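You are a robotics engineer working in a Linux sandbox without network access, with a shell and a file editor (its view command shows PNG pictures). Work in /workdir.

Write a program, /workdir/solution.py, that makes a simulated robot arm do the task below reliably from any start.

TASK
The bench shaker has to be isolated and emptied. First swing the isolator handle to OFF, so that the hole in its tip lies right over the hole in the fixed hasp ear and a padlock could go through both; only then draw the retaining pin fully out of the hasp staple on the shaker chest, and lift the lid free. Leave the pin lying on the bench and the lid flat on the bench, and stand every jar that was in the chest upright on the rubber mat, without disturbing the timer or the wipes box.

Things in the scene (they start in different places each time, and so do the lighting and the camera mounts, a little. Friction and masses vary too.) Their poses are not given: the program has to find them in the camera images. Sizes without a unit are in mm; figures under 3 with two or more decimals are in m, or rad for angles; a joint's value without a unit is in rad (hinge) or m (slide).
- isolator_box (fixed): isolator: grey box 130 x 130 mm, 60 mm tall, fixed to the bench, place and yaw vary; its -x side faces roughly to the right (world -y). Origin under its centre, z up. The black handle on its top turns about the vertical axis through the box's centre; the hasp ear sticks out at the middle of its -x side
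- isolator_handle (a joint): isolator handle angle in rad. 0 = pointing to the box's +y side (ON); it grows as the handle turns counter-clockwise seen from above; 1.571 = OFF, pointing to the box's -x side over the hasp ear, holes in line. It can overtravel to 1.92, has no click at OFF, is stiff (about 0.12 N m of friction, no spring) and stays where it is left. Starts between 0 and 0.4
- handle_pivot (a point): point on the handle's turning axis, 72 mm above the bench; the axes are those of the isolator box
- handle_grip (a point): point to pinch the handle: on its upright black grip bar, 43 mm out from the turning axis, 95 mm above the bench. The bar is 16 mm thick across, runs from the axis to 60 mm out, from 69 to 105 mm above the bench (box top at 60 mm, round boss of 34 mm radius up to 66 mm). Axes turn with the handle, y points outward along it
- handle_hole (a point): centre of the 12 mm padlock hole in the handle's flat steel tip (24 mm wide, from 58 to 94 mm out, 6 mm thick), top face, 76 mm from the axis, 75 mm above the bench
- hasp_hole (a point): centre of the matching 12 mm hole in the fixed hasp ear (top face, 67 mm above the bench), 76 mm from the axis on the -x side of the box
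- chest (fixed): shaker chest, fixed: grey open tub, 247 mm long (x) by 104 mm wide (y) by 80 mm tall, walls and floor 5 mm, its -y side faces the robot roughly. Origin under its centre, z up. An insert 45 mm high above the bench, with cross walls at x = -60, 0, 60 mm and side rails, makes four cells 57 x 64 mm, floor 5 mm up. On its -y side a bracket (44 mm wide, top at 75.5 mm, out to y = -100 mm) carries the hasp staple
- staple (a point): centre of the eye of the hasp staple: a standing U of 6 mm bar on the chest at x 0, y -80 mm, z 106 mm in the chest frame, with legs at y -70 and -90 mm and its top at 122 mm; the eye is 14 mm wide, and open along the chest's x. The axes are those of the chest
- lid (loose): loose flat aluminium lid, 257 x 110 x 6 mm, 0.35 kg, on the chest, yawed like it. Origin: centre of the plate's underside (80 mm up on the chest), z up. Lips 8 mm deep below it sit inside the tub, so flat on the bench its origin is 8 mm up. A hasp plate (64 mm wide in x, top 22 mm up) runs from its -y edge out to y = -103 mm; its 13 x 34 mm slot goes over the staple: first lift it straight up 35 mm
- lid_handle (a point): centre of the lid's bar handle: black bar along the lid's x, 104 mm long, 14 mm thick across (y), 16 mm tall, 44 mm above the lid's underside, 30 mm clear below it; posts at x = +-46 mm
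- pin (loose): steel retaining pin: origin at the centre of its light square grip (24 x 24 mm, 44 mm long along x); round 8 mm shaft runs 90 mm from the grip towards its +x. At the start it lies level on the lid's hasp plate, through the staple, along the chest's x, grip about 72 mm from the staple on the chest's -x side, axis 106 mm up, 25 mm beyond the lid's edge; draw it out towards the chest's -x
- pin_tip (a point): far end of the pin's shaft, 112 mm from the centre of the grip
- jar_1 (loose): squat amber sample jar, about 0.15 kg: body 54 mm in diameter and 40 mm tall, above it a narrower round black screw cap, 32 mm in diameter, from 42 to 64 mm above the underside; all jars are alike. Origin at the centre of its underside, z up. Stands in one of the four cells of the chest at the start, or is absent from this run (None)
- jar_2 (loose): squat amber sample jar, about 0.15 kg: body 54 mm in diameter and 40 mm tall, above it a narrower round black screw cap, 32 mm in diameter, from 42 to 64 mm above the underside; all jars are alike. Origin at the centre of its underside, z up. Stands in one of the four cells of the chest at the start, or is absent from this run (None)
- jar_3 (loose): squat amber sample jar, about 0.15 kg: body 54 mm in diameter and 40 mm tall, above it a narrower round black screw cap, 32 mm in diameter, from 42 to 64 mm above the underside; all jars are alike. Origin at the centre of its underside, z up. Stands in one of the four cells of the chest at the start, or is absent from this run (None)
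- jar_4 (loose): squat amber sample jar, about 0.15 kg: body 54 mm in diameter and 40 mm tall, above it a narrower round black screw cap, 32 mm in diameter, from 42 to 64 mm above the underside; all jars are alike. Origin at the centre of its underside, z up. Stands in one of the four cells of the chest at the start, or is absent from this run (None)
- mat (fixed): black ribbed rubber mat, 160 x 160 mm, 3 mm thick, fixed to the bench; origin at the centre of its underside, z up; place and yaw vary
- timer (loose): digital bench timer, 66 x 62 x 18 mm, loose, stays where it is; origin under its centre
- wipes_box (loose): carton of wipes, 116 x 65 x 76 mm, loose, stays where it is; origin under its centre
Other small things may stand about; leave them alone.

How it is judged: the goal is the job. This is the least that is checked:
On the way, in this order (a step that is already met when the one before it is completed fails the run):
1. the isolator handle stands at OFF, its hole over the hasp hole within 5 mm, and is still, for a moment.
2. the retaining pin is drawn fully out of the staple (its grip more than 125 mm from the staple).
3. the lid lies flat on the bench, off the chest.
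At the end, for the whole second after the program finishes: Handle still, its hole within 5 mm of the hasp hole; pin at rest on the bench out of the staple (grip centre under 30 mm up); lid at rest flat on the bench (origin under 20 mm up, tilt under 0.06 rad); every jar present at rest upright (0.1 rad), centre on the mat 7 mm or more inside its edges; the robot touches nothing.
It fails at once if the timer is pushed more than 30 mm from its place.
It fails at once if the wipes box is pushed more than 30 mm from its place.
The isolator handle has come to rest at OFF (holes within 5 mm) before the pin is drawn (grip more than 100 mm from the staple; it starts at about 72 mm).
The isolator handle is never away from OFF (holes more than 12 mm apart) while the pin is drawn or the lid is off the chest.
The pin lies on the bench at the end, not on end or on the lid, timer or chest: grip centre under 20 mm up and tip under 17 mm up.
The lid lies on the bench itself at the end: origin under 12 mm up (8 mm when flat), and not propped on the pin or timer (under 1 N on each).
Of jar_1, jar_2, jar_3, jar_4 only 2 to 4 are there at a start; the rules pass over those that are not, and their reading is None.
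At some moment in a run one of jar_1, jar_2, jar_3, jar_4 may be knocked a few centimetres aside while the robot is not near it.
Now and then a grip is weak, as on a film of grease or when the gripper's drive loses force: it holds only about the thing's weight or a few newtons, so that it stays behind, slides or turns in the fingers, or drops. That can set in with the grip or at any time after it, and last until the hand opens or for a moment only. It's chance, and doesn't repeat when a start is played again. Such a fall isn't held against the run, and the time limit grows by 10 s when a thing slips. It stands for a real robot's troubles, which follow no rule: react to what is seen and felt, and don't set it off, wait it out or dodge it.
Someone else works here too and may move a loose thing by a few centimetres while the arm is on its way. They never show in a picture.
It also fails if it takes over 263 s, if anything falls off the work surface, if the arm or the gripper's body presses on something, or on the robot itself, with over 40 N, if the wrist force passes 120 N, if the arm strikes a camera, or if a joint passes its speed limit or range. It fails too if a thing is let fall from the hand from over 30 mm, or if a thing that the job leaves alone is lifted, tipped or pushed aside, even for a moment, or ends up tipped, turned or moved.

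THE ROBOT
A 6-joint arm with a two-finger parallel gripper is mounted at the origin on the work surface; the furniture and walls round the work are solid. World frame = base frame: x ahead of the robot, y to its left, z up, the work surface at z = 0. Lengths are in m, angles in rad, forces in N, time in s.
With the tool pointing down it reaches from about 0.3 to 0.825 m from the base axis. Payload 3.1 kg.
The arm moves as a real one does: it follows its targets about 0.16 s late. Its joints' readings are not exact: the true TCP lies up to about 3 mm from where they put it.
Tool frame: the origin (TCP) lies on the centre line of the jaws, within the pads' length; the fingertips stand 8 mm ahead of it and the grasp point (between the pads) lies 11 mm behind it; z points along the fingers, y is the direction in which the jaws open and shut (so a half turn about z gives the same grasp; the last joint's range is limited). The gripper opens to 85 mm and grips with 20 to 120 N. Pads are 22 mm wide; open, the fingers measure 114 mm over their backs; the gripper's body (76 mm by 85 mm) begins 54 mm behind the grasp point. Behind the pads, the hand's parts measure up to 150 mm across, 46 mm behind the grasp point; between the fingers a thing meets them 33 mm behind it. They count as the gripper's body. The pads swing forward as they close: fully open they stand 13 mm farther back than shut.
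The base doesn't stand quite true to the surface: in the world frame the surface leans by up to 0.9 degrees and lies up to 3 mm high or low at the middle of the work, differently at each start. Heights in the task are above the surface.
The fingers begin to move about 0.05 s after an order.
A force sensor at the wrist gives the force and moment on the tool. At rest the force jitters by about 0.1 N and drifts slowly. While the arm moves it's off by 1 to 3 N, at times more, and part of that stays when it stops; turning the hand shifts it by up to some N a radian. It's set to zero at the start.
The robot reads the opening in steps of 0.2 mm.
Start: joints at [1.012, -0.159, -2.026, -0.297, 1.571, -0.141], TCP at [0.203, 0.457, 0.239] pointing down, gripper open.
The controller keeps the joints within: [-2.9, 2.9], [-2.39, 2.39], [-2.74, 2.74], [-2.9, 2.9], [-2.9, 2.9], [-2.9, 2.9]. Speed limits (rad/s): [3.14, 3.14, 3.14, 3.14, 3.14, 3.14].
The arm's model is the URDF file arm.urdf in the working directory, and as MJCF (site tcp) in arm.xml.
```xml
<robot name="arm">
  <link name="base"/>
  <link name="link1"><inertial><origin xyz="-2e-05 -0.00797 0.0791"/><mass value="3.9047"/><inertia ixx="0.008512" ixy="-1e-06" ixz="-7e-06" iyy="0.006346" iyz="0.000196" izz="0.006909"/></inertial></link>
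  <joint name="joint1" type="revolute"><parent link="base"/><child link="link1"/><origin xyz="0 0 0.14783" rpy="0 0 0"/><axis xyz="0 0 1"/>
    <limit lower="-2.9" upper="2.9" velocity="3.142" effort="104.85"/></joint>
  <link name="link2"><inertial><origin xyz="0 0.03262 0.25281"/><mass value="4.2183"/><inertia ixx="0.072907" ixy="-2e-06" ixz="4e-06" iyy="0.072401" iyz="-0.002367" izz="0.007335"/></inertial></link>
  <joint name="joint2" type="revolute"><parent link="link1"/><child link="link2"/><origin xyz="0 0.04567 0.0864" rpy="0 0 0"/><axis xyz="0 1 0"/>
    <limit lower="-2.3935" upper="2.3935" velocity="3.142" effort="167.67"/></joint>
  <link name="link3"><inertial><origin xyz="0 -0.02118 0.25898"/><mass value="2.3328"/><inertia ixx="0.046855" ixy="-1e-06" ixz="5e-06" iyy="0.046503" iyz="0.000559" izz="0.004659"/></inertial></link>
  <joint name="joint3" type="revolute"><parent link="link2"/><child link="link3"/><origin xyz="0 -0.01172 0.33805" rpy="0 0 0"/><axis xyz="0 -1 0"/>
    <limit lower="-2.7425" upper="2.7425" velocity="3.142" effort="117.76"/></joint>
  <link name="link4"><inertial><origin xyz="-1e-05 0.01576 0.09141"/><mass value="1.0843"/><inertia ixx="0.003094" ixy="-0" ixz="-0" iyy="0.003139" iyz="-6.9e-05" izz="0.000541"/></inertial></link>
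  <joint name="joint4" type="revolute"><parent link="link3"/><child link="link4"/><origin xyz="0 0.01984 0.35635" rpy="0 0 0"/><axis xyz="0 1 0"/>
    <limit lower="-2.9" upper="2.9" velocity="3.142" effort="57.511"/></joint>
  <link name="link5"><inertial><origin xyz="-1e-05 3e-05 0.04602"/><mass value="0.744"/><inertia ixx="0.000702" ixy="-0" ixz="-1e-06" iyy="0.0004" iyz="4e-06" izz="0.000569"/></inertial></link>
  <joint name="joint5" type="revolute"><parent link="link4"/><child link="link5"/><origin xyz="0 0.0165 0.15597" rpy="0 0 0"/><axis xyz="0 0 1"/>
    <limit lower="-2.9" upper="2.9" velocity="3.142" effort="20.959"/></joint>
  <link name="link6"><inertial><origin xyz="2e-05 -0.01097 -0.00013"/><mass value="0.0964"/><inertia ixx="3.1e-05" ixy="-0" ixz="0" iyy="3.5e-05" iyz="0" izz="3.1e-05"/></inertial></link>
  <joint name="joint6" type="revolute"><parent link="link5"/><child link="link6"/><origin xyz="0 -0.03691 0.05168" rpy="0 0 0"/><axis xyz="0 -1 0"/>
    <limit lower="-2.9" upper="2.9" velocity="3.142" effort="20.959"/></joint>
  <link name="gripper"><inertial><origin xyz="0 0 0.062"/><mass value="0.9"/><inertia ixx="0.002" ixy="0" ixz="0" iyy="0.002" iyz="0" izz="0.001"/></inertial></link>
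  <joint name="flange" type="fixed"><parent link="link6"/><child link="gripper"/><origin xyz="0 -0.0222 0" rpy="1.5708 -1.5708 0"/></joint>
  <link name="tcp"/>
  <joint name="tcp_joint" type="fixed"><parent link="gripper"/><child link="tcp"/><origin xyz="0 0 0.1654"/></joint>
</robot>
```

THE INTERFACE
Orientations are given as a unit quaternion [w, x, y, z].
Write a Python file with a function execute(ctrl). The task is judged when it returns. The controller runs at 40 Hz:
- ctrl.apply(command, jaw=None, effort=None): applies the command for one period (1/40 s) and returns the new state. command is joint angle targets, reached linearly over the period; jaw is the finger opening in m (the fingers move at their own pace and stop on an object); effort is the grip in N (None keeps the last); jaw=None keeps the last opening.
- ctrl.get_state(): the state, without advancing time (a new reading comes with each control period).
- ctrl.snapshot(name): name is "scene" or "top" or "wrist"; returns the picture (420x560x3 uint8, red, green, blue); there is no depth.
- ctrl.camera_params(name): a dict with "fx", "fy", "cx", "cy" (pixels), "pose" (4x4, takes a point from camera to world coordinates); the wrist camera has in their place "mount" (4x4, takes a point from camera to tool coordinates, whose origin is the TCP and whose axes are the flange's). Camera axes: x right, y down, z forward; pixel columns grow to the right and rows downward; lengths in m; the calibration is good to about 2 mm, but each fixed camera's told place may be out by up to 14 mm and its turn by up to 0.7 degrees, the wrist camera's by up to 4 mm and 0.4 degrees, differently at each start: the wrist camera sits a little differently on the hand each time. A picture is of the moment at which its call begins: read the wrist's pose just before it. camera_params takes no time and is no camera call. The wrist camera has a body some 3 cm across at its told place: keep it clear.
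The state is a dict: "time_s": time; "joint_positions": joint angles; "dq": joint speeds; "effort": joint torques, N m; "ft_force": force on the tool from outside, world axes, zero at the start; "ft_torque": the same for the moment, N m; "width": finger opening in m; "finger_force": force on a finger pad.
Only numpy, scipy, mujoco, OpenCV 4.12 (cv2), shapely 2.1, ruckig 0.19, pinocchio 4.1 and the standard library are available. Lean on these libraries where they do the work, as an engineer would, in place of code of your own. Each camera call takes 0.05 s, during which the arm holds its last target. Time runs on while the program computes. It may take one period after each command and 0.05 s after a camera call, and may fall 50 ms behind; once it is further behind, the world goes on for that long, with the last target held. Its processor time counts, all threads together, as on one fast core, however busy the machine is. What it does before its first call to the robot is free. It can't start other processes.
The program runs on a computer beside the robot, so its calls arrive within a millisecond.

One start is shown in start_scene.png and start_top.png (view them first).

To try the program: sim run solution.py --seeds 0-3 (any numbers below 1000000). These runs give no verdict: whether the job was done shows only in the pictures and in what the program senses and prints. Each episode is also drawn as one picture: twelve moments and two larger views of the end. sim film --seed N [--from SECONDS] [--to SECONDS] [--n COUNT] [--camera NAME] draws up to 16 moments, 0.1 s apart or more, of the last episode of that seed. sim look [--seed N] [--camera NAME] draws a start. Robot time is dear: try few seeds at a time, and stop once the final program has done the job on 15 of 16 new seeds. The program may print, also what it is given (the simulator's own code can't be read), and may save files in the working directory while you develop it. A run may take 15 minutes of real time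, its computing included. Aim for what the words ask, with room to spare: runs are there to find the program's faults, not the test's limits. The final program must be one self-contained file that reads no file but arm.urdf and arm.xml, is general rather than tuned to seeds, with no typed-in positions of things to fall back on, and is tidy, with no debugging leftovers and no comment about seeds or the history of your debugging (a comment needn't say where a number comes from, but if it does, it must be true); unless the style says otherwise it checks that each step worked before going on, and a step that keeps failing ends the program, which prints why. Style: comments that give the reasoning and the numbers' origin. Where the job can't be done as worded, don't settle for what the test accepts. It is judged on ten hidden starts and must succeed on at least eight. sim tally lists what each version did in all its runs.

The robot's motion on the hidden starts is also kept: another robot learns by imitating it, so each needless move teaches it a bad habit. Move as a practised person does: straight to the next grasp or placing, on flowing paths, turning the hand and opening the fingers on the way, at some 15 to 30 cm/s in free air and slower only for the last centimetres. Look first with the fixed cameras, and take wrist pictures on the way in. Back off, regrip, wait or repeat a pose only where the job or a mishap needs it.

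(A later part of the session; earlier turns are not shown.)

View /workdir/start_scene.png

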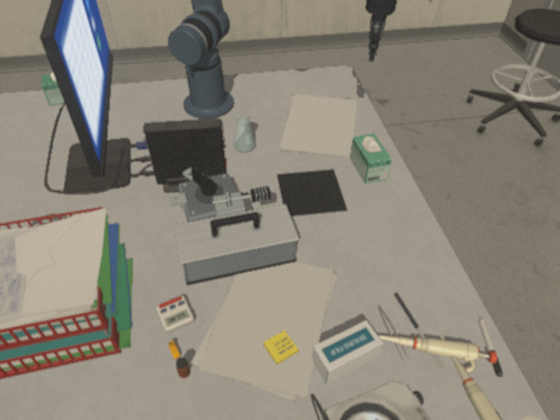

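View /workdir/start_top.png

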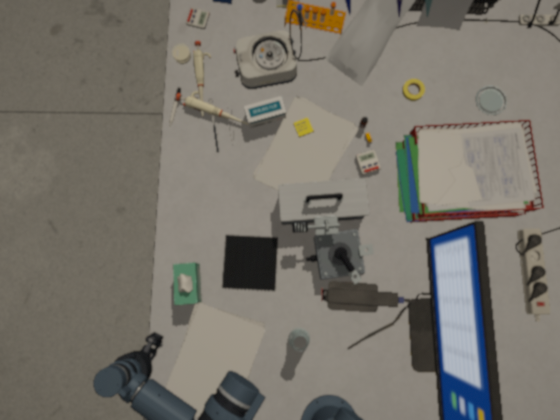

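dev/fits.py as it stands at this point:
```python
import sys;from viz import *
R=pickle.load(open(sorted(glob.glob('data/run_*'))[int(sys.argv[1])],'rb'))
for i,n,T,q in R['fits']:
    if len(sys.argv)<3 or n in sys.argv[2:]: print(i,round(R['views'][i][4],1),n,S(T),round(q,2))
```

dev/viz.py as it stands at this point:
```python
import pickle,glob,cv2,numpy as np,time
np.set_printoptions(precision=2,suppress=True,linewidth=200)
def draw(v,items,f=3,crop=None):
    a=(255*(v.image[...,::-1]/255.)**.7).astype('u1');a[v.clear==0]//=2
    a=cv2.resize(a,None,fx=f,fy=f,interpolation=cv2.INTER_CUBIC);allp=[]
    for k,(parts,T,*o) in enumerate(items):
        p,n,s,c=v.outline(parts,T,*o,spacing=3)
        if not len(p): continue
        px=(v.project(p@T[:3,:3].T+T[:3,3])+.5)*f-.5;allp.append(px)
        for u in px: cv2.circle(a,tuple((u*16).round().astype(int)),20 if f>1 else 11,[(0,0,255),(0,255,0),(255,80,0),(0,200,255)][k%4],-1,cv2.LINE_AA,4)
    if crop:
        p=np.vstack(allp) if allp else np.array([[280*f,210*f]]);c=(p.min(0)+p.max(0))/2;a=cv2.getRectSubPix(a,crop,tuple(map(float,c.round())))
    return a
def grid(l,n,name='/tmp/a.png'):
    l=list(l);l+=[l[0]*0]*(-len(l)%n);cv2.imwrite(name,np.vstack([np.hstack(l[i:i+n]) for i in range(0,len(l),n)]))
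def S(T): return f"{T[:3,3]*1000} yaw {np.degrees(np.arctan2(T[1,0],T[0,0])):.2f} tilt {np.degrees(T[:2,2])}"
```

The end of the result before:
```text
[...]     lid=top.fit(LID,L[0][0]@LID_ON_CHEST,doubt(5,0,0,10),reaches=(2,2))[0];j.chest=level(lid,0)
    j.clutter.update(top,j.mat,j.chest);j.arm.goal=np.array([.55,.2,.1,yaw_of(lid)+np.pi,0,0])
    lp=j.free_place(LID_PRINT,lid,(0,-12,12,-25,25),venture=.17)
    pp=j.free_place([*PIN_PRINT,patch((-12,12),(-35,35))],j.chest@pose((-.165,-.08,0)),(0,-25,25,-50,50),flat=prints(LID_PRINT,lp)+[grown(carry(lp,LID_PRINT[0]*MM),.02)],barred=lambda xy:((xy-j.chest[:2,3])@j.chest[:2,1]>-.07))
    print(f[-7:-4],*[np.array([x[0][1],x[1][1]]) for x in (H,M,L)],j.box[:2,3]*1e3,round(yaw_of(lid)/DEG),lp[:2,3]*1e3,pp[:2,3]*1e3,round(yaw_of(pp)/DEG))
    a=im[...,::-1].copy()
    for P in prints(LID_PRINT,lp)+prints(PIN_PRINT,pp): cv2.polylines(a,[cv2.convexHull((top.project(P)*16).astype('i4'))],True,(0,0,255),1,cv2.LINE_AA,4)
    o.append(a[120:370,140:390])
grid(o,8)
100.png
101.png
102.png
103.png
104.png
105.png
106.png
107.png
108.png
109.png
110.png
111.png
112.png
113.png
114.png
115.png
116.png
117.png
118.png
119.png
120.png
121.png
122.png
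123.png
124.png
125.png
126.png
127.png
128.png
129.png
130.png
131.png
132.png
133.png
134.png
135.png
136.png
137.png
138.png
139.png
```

```bash
cd /workdir && sim run dev/build.py --seeds 510 && python dev/fits.py -1 LID PIN BOX HANDLE MAT JAR | cut -c1-90 | head -60; cat > dev/q8.py <<'E'
from viz import *
import build as B
from build import *
o=[]
for f in sorted(glob.glob('data/run_*'))[2:]:
    R=pickle.load(open(f,'rb'))
    def V(i):
        im,p,c,cl,t=R['views'][i];v=B.View(im,p,c);v.clear=cl;return v
    if len(R['views'])<8: continue
    g=lambda i,n:[x[2] for x in R['fits'] if x[0]==i and x[1]==n][-1]
    mat=g(2,'MAT');ch=level(g(0,'LID'),0);C=Clutter();v0=V(0);v0.camera=V(5).camera
    for v in (v0,V(5)): C.update(v,mat,ch)
    at=lambda A,xy:np.median(A[np.linalg.norm(C.plan.xy-xy,axis=2)<.02])
    print(f[-12:-4],*[f"{n}: sh {at(C.shade,xy):5.2f} ti {at(C.tint,xy):.3f} |" for n,xy in (('paper',(.2,.31)),('paper2',(.78,.08)),('pin',(.32,.2)),('lid',(.65,.34)),('lid2',(.65,.42)))])
    o.append(np.clip(cv2.resize(C.tint[::-1,::-1][20:140,10:120],None,fx=2,fy=2,interpolation=0)*1500,0,255).astype('u1'))
grid(o,8)
E
python dev/q8.py
```

View /tmp/a.png

```text
seed 510: ran (49.42 s, 0.07 s of it while the program computed)
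  peaks (forces smoothed over 0.04 s; joint_speed as a share of its limit): {'wrist_N': 12.34, 'joint_speed': 0.43}; upsets: ['jar_4 knocked at 37.1 s']
  printed:
    6.9 isolate 90.3
    13.2 remove_pin [228.8 319.2   8.9] yaw -91.64 tilt [-0.8 -6.1]
    21.3 remove_lid ('[637.1 355.8   3.2] yaw -91.47 tilt [ 0.2 -2. ]', 3)
    38.6 recover [ 0.633 -0.049  0.115]
    39.7 identify_jar ('[628.5 -49.2  -4.8] yaw -0.00 tilt [-0.  0.]', 0.76)
    39.7 find_jars ['[628.5 -49.2  -4.8] yaw -0.00 tilt [-0.  0.]', '[491.7 183.3  -5.1] yaw -0.00 tilt [-0.  0.]', '[422.7 191.4  -2.8] yaw -0.00 tilt [-0.  0.]']
    44.3 identify_jar ('[452.4 267.3  -3.7] yaw -0.00 tilt [ 0. -0.]', 0.48)
    48.0 find_jars ['[422.5 192.6  -2.5] yaw 0.00 tilt [-0.  0.]', '[453.6 264.2  -2.4] yaw -0.00 tilt [0. 0.]', '[490.3 182.8  -3.4] yaw -0.00 tilt [-0.  0.]']
    48.0 empty_chest [[-33.0, -30.0, 4.0], [-9.0, 44.0, 5.0], [35.0, -34.0, 4.0]]
    Done: isolator OFF, pin and lid on the bench, 3 jars on the mat.
    data/run_1799233635_690.pkl
seed 510 drawn, picture: /workdir/pics/film_73_510.png
1 run
0 0 MAT [434.4  240.26  -0.  ] yaw -4.34 tilt [0. 0.] 0.83
0 0 LID [615.79  57.21  80.  ] yaw -90.98 tilt [ 0. -0.] 0.74
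2 1.4 MAT [458.55 219.97  -6.96] yaw -5.14 tilt [0.02 0.01] 0.83
3 2.0 BOX [479.39 -32.9   -5.23] yaw 101.37 tilt [-0.01 -0.08] 0.47
3 2.0 BOX [479.42 -32.95  -5.51] yaw 101.39 tilt [-0.05 -0.16] 0.49
3 2.0 HANDLE [479.45 -33.03  -5.47] yaw 114.64 tilt [-0.04 -0.16] 0.23
4 2.9 BOX [478.02 -28.16  -7.86] yaw 102.05 tilt [-0.37 -0.21] 0.59
4 2.9 HANDLE [477.63 -28.13  -7.75] yaw 118.03 tilt [-0.35 -0.24] 0.8
6 6.7 BOX [477.7  -27.26  -5.06] yaw 101.99 tilt [-0.41 -0.27] 0.63
6 6.7 HANDLE [477.48 -27.72  -4.93] yaw -167.71 tilt [-0.16 -0.46] 0.71
7 7.8 LID [634.51  40.05  73.29] yaw -91.80 tilt [0.27 0.01] 0.52
7 7.8 PIN [557.14 117.91  98.72] yaw -91.43 tilt [-1.19  0.21] 0.45
8 13.1 PIN [228.81 319.24   8.92] yaw -91.64 tilt [-0.79 -6.09] 0.8
9 15.4 LID [635.26  38.    70.47] yaw -91.66 tilt [0.46 0.24] 0.77
12 21.2 LID [637.1  355.78   3.16] yaw -91.47 tilt [ 0.22 -2.04] 0.86
13 22.5 JAR [638.   127.77  -3.66] yaw -91.66 tilt [ 0. -0.] 0.61
14 27.6 JAR [490.8  184.42  -2.52] yaw 0.00 tilt [-0.  0.] 0.53
15 28.8 JAR [639.05  68.54  -3.85] yaw -91.66 tilt [0. 0.] 0.48
17 34.4 JAR [491.66 183.27  -5.07] yaw -0.00 tilt [-0.  0.] 0.56
17 34.4 JAR [422.74 191.4   -2.77] yaw -0.00 tilt [-0.  0.] 0.51
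18 36.0 JAR [635.72 -49.58  -3.16] yaw -91.66 tilt [-0.  0.] 0.75
19 39.7 JAR [628.52 -49.25  -4.85] yaw -0.00 tilt [-0.  0.] 0.76
21 40.5 JAR [628.4  -48.18  -4.05] yaw -0.00 tilt [-0.  0.] 0.76
22 44.2 JAR [421.74 194.35  -2.68] yaw 0.00 tilt [-0.  0.] 0.42
22 44.2 JAR [452.36 267.29  -3.65] yaw -0.00 tilt [ 0. -0.] 0.48
23 48.0 JAR [422.55 192.64  -2.52] yaw 0.00 tilt [-0.  0.] 0.8
23 48.0 JAR [453.57 264.15  -2.4 ] yaw -0.00 tilt [0. 0.] 0.94
23 48.0 JAR [490.3  182.82  -3.36] yaw -0.00 tilt [-0.  0.] 0.81
99227254 paper: sh  0.08 ti 0.019 | paper2: sh  0.07 ti 0.026 | pin: sh  0.00 ti 0.002 | lid: sh  0.01 ti 0.002 | lid2: sh -0.01 ti 0.002 |
99227608 paper: sh  0.08 ti 0.032 | paper2: sh  0.06 ti 0.032 | pin: sh  0.00 ti 0.002 | lid: sh  0.00 ti 0.002 | lid2: sh -0.01 ti 0.002 |
99227615 paper: sh  0.07 ti 0.023 | paper2: sh  0.05 ti 0.028 | pin: sh  0.00 ti 0.002 | lid: sh  0.00 ti 0.002 | lid2: sh -0.01 ti 0.002 |
99227620 paper: sh -0.04 ti 0.144 | paper2: sh -0.05 ti 0.133 | pin: sh  0.00 ti 0.006 | lid: sh  0.00 ti 0.005 | lid2: sh -0.00 ti 0.009 |
99227625 paper: sh -0.06 ti 0.099 | paper2: sh -0.06 ti 0.096 | pin: sh  0.00 ti 0.004 | lid: sh  0.00 ti 0.005 | lid2: sh -0.00 ti 0.007 |
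99227904 paper: sh -0.05 ti 0.060 | paper2: sh -0.06 ti 0.056 | pin: sh  0.00 ti 0.003 | lid: sh  0.01 ti 0.003 | lid2: sh -0.00 ti 0.002 |
99228068 paper: sh -0.05 ti 0.060 | paper2: sh -0.06 ti 0.056 | pin: sh  0.00 ti 0.003 | lid: sh  0.01 ti 0.003 | lid2: sh -0.00 ti 0.002 |
8319_490 paper: sh  0.01 ti 0.069 | paper2: sh  0.00 ti 0.060 | pin: sh  0.00 ti 0.004 | lid: sh  0.01 ti 0.004 | lid2: sh -0.01 ti 0.005 |
8387_195 paper: sh -0.03 ti 0.164 | paper2: sh -0.04 ti 0.149 | pin: sh  0.00 ti 0.005 | lid: sh  0.00 ti 0.005 | lid2: sh -0.00 ti 0.013 |
8869_553 paper: sh  0.01 ti 0.069 | paper2: sh  0.00 ti 0.061 | pin: sh  0.00 ti 0.003 | lid: sh  0.01 ti 0.003 | lid2: sh -0.01 ti 0.004 |
8876_572 paper: sh -0.03 ti 0.164 | paper2: sh -0.04 ti 0.149 | pin: sh  0.00 ti 0.005 | lid: sh  0.00 ti 0.006 | lid2: sh -0.00 ti 0.014 |
9323_563 paper: sh  0.07 ti 0.031 | paper2: sh  0.06 ti 0.035 | pin: sh  0.02 ti 0.004 | lid: sh  0.01 ti 0.003 | lid2: sh  0.01 ti 0.002 |
9400_429 paper: sh  0.07 ti 0.026 | paper2: sh  0.06 ti 0.034 | pin: sh  0.01 ti 0.002 | lid: sh  0.01 ti 0.003 | lid2: sh -0.00 ti 0.003 |
9417_175 paper: sh -0.00 ti 0.122 | paper2: sh -0.01 ti 0.110 | pin: sh  0.00 ti 0.003 | lid: sh  0.01 ti 0.003 | lid2: sh -0.00 ti 0.005 |
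9429_894 paper: sh  0.06 ti 0.032 | paper2: sh  0.04 ti 0.034 | pin: sh  0.00 ti 0.002 | lid: sh  0.01 ti 0.001 | lid2: sh -0.01 ti 0.002 |
9443_302 paper: sh  0.09 ti 0.030 | paper2: sh  0.07 ti 0.035 | pin: sh  0.00 ti 0.002 | lid: sh  0.01 ti 0.002 | lid2: sh -0.00 ti 0.002 |
9485_881 paper: sh  0.03 ti 0.068 | paper2: sh  0.02 ti 0.067 | pin: sh  0.00 ti 0.004 | lid: sh  0.01 ti 0.003 | lid2: sh -0.00 ti 0.003 |
9516_239 paper: sh  0.05 ti 0.025 | paper2: sh  0.04 ti 0.033 | pin: sh  0.00 ti 0.002 | lid: sh  0.01 ti 0.002 | lid2: sh -0.00 ti 0.002 |
30656_38 paper: sh  0.11 ti 0.026 | paper2: sh  0.10 ti 0.030 | pin: sh  0.03 ti 0.009 | lid: sh  0.04 ti 0.010 | lid2: sh  0.03 ti 0.006 |
0707_913 paper: sh  0.04 ti 0.037 | paper2: sh  0.03 ti 0.034 | pin: sh  0.00 ti 0.001 | lid: sh  0.01 ti 0.002 | lid2: sh  0.00 ti 0.003 |
1231_400 paper: sh -0.06 ti 0.049 | paper2: sh -0.07 ti 0.044 | pin: sh  0.00 ti 0.003 | lid: sh  0.01 ti 0.002 | lid2: sh -0.01 ti 0.003 |
1362_547 paper: sh -0.04 ti 0.126 | paper2: sh -0.05 ti 0.122 | pin: sh  0.00 ti 0.003 | lid: sh  0.01 ti 0.005 | lid2: sh -0.01 ti 0.004 |
1366_355 paper: sh  0.07 ti 0.029 | paper2: sh  0.05 ti 0.038 | pin: sh  0.00 ti 0.003 | lid: sh  0.01 ti 0.003 | lid2: sh -0.00 ti 0.003 |
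1786_788 paper: sh  0.07 ti 0.022 | paper2: sh  0.05 ti 0.026 | pin: sh  0.01 ti 0.002 | lid: sh  0.01 ti 0.002 | lid2: sh  0.00 ti 0.003 |
2491_289 paper: sh  0.01 ti 0.119 | paper2: sh -0.00 ti 0.102 | pin: sh  0.00 ti 0.003 | lid: sh  0.00 ti 0.003 | lid2: sh -0.01 ti 0.005 |
3635_690 paper: sh  0.33 ti 0.072 | paper2: sh  0.33 ti 0.073 | pin: sh  0.25 ti 0.068 | lid: sh  0.01 ti 0.066 | lid2: sh  0.25 ti 0.066 |
```

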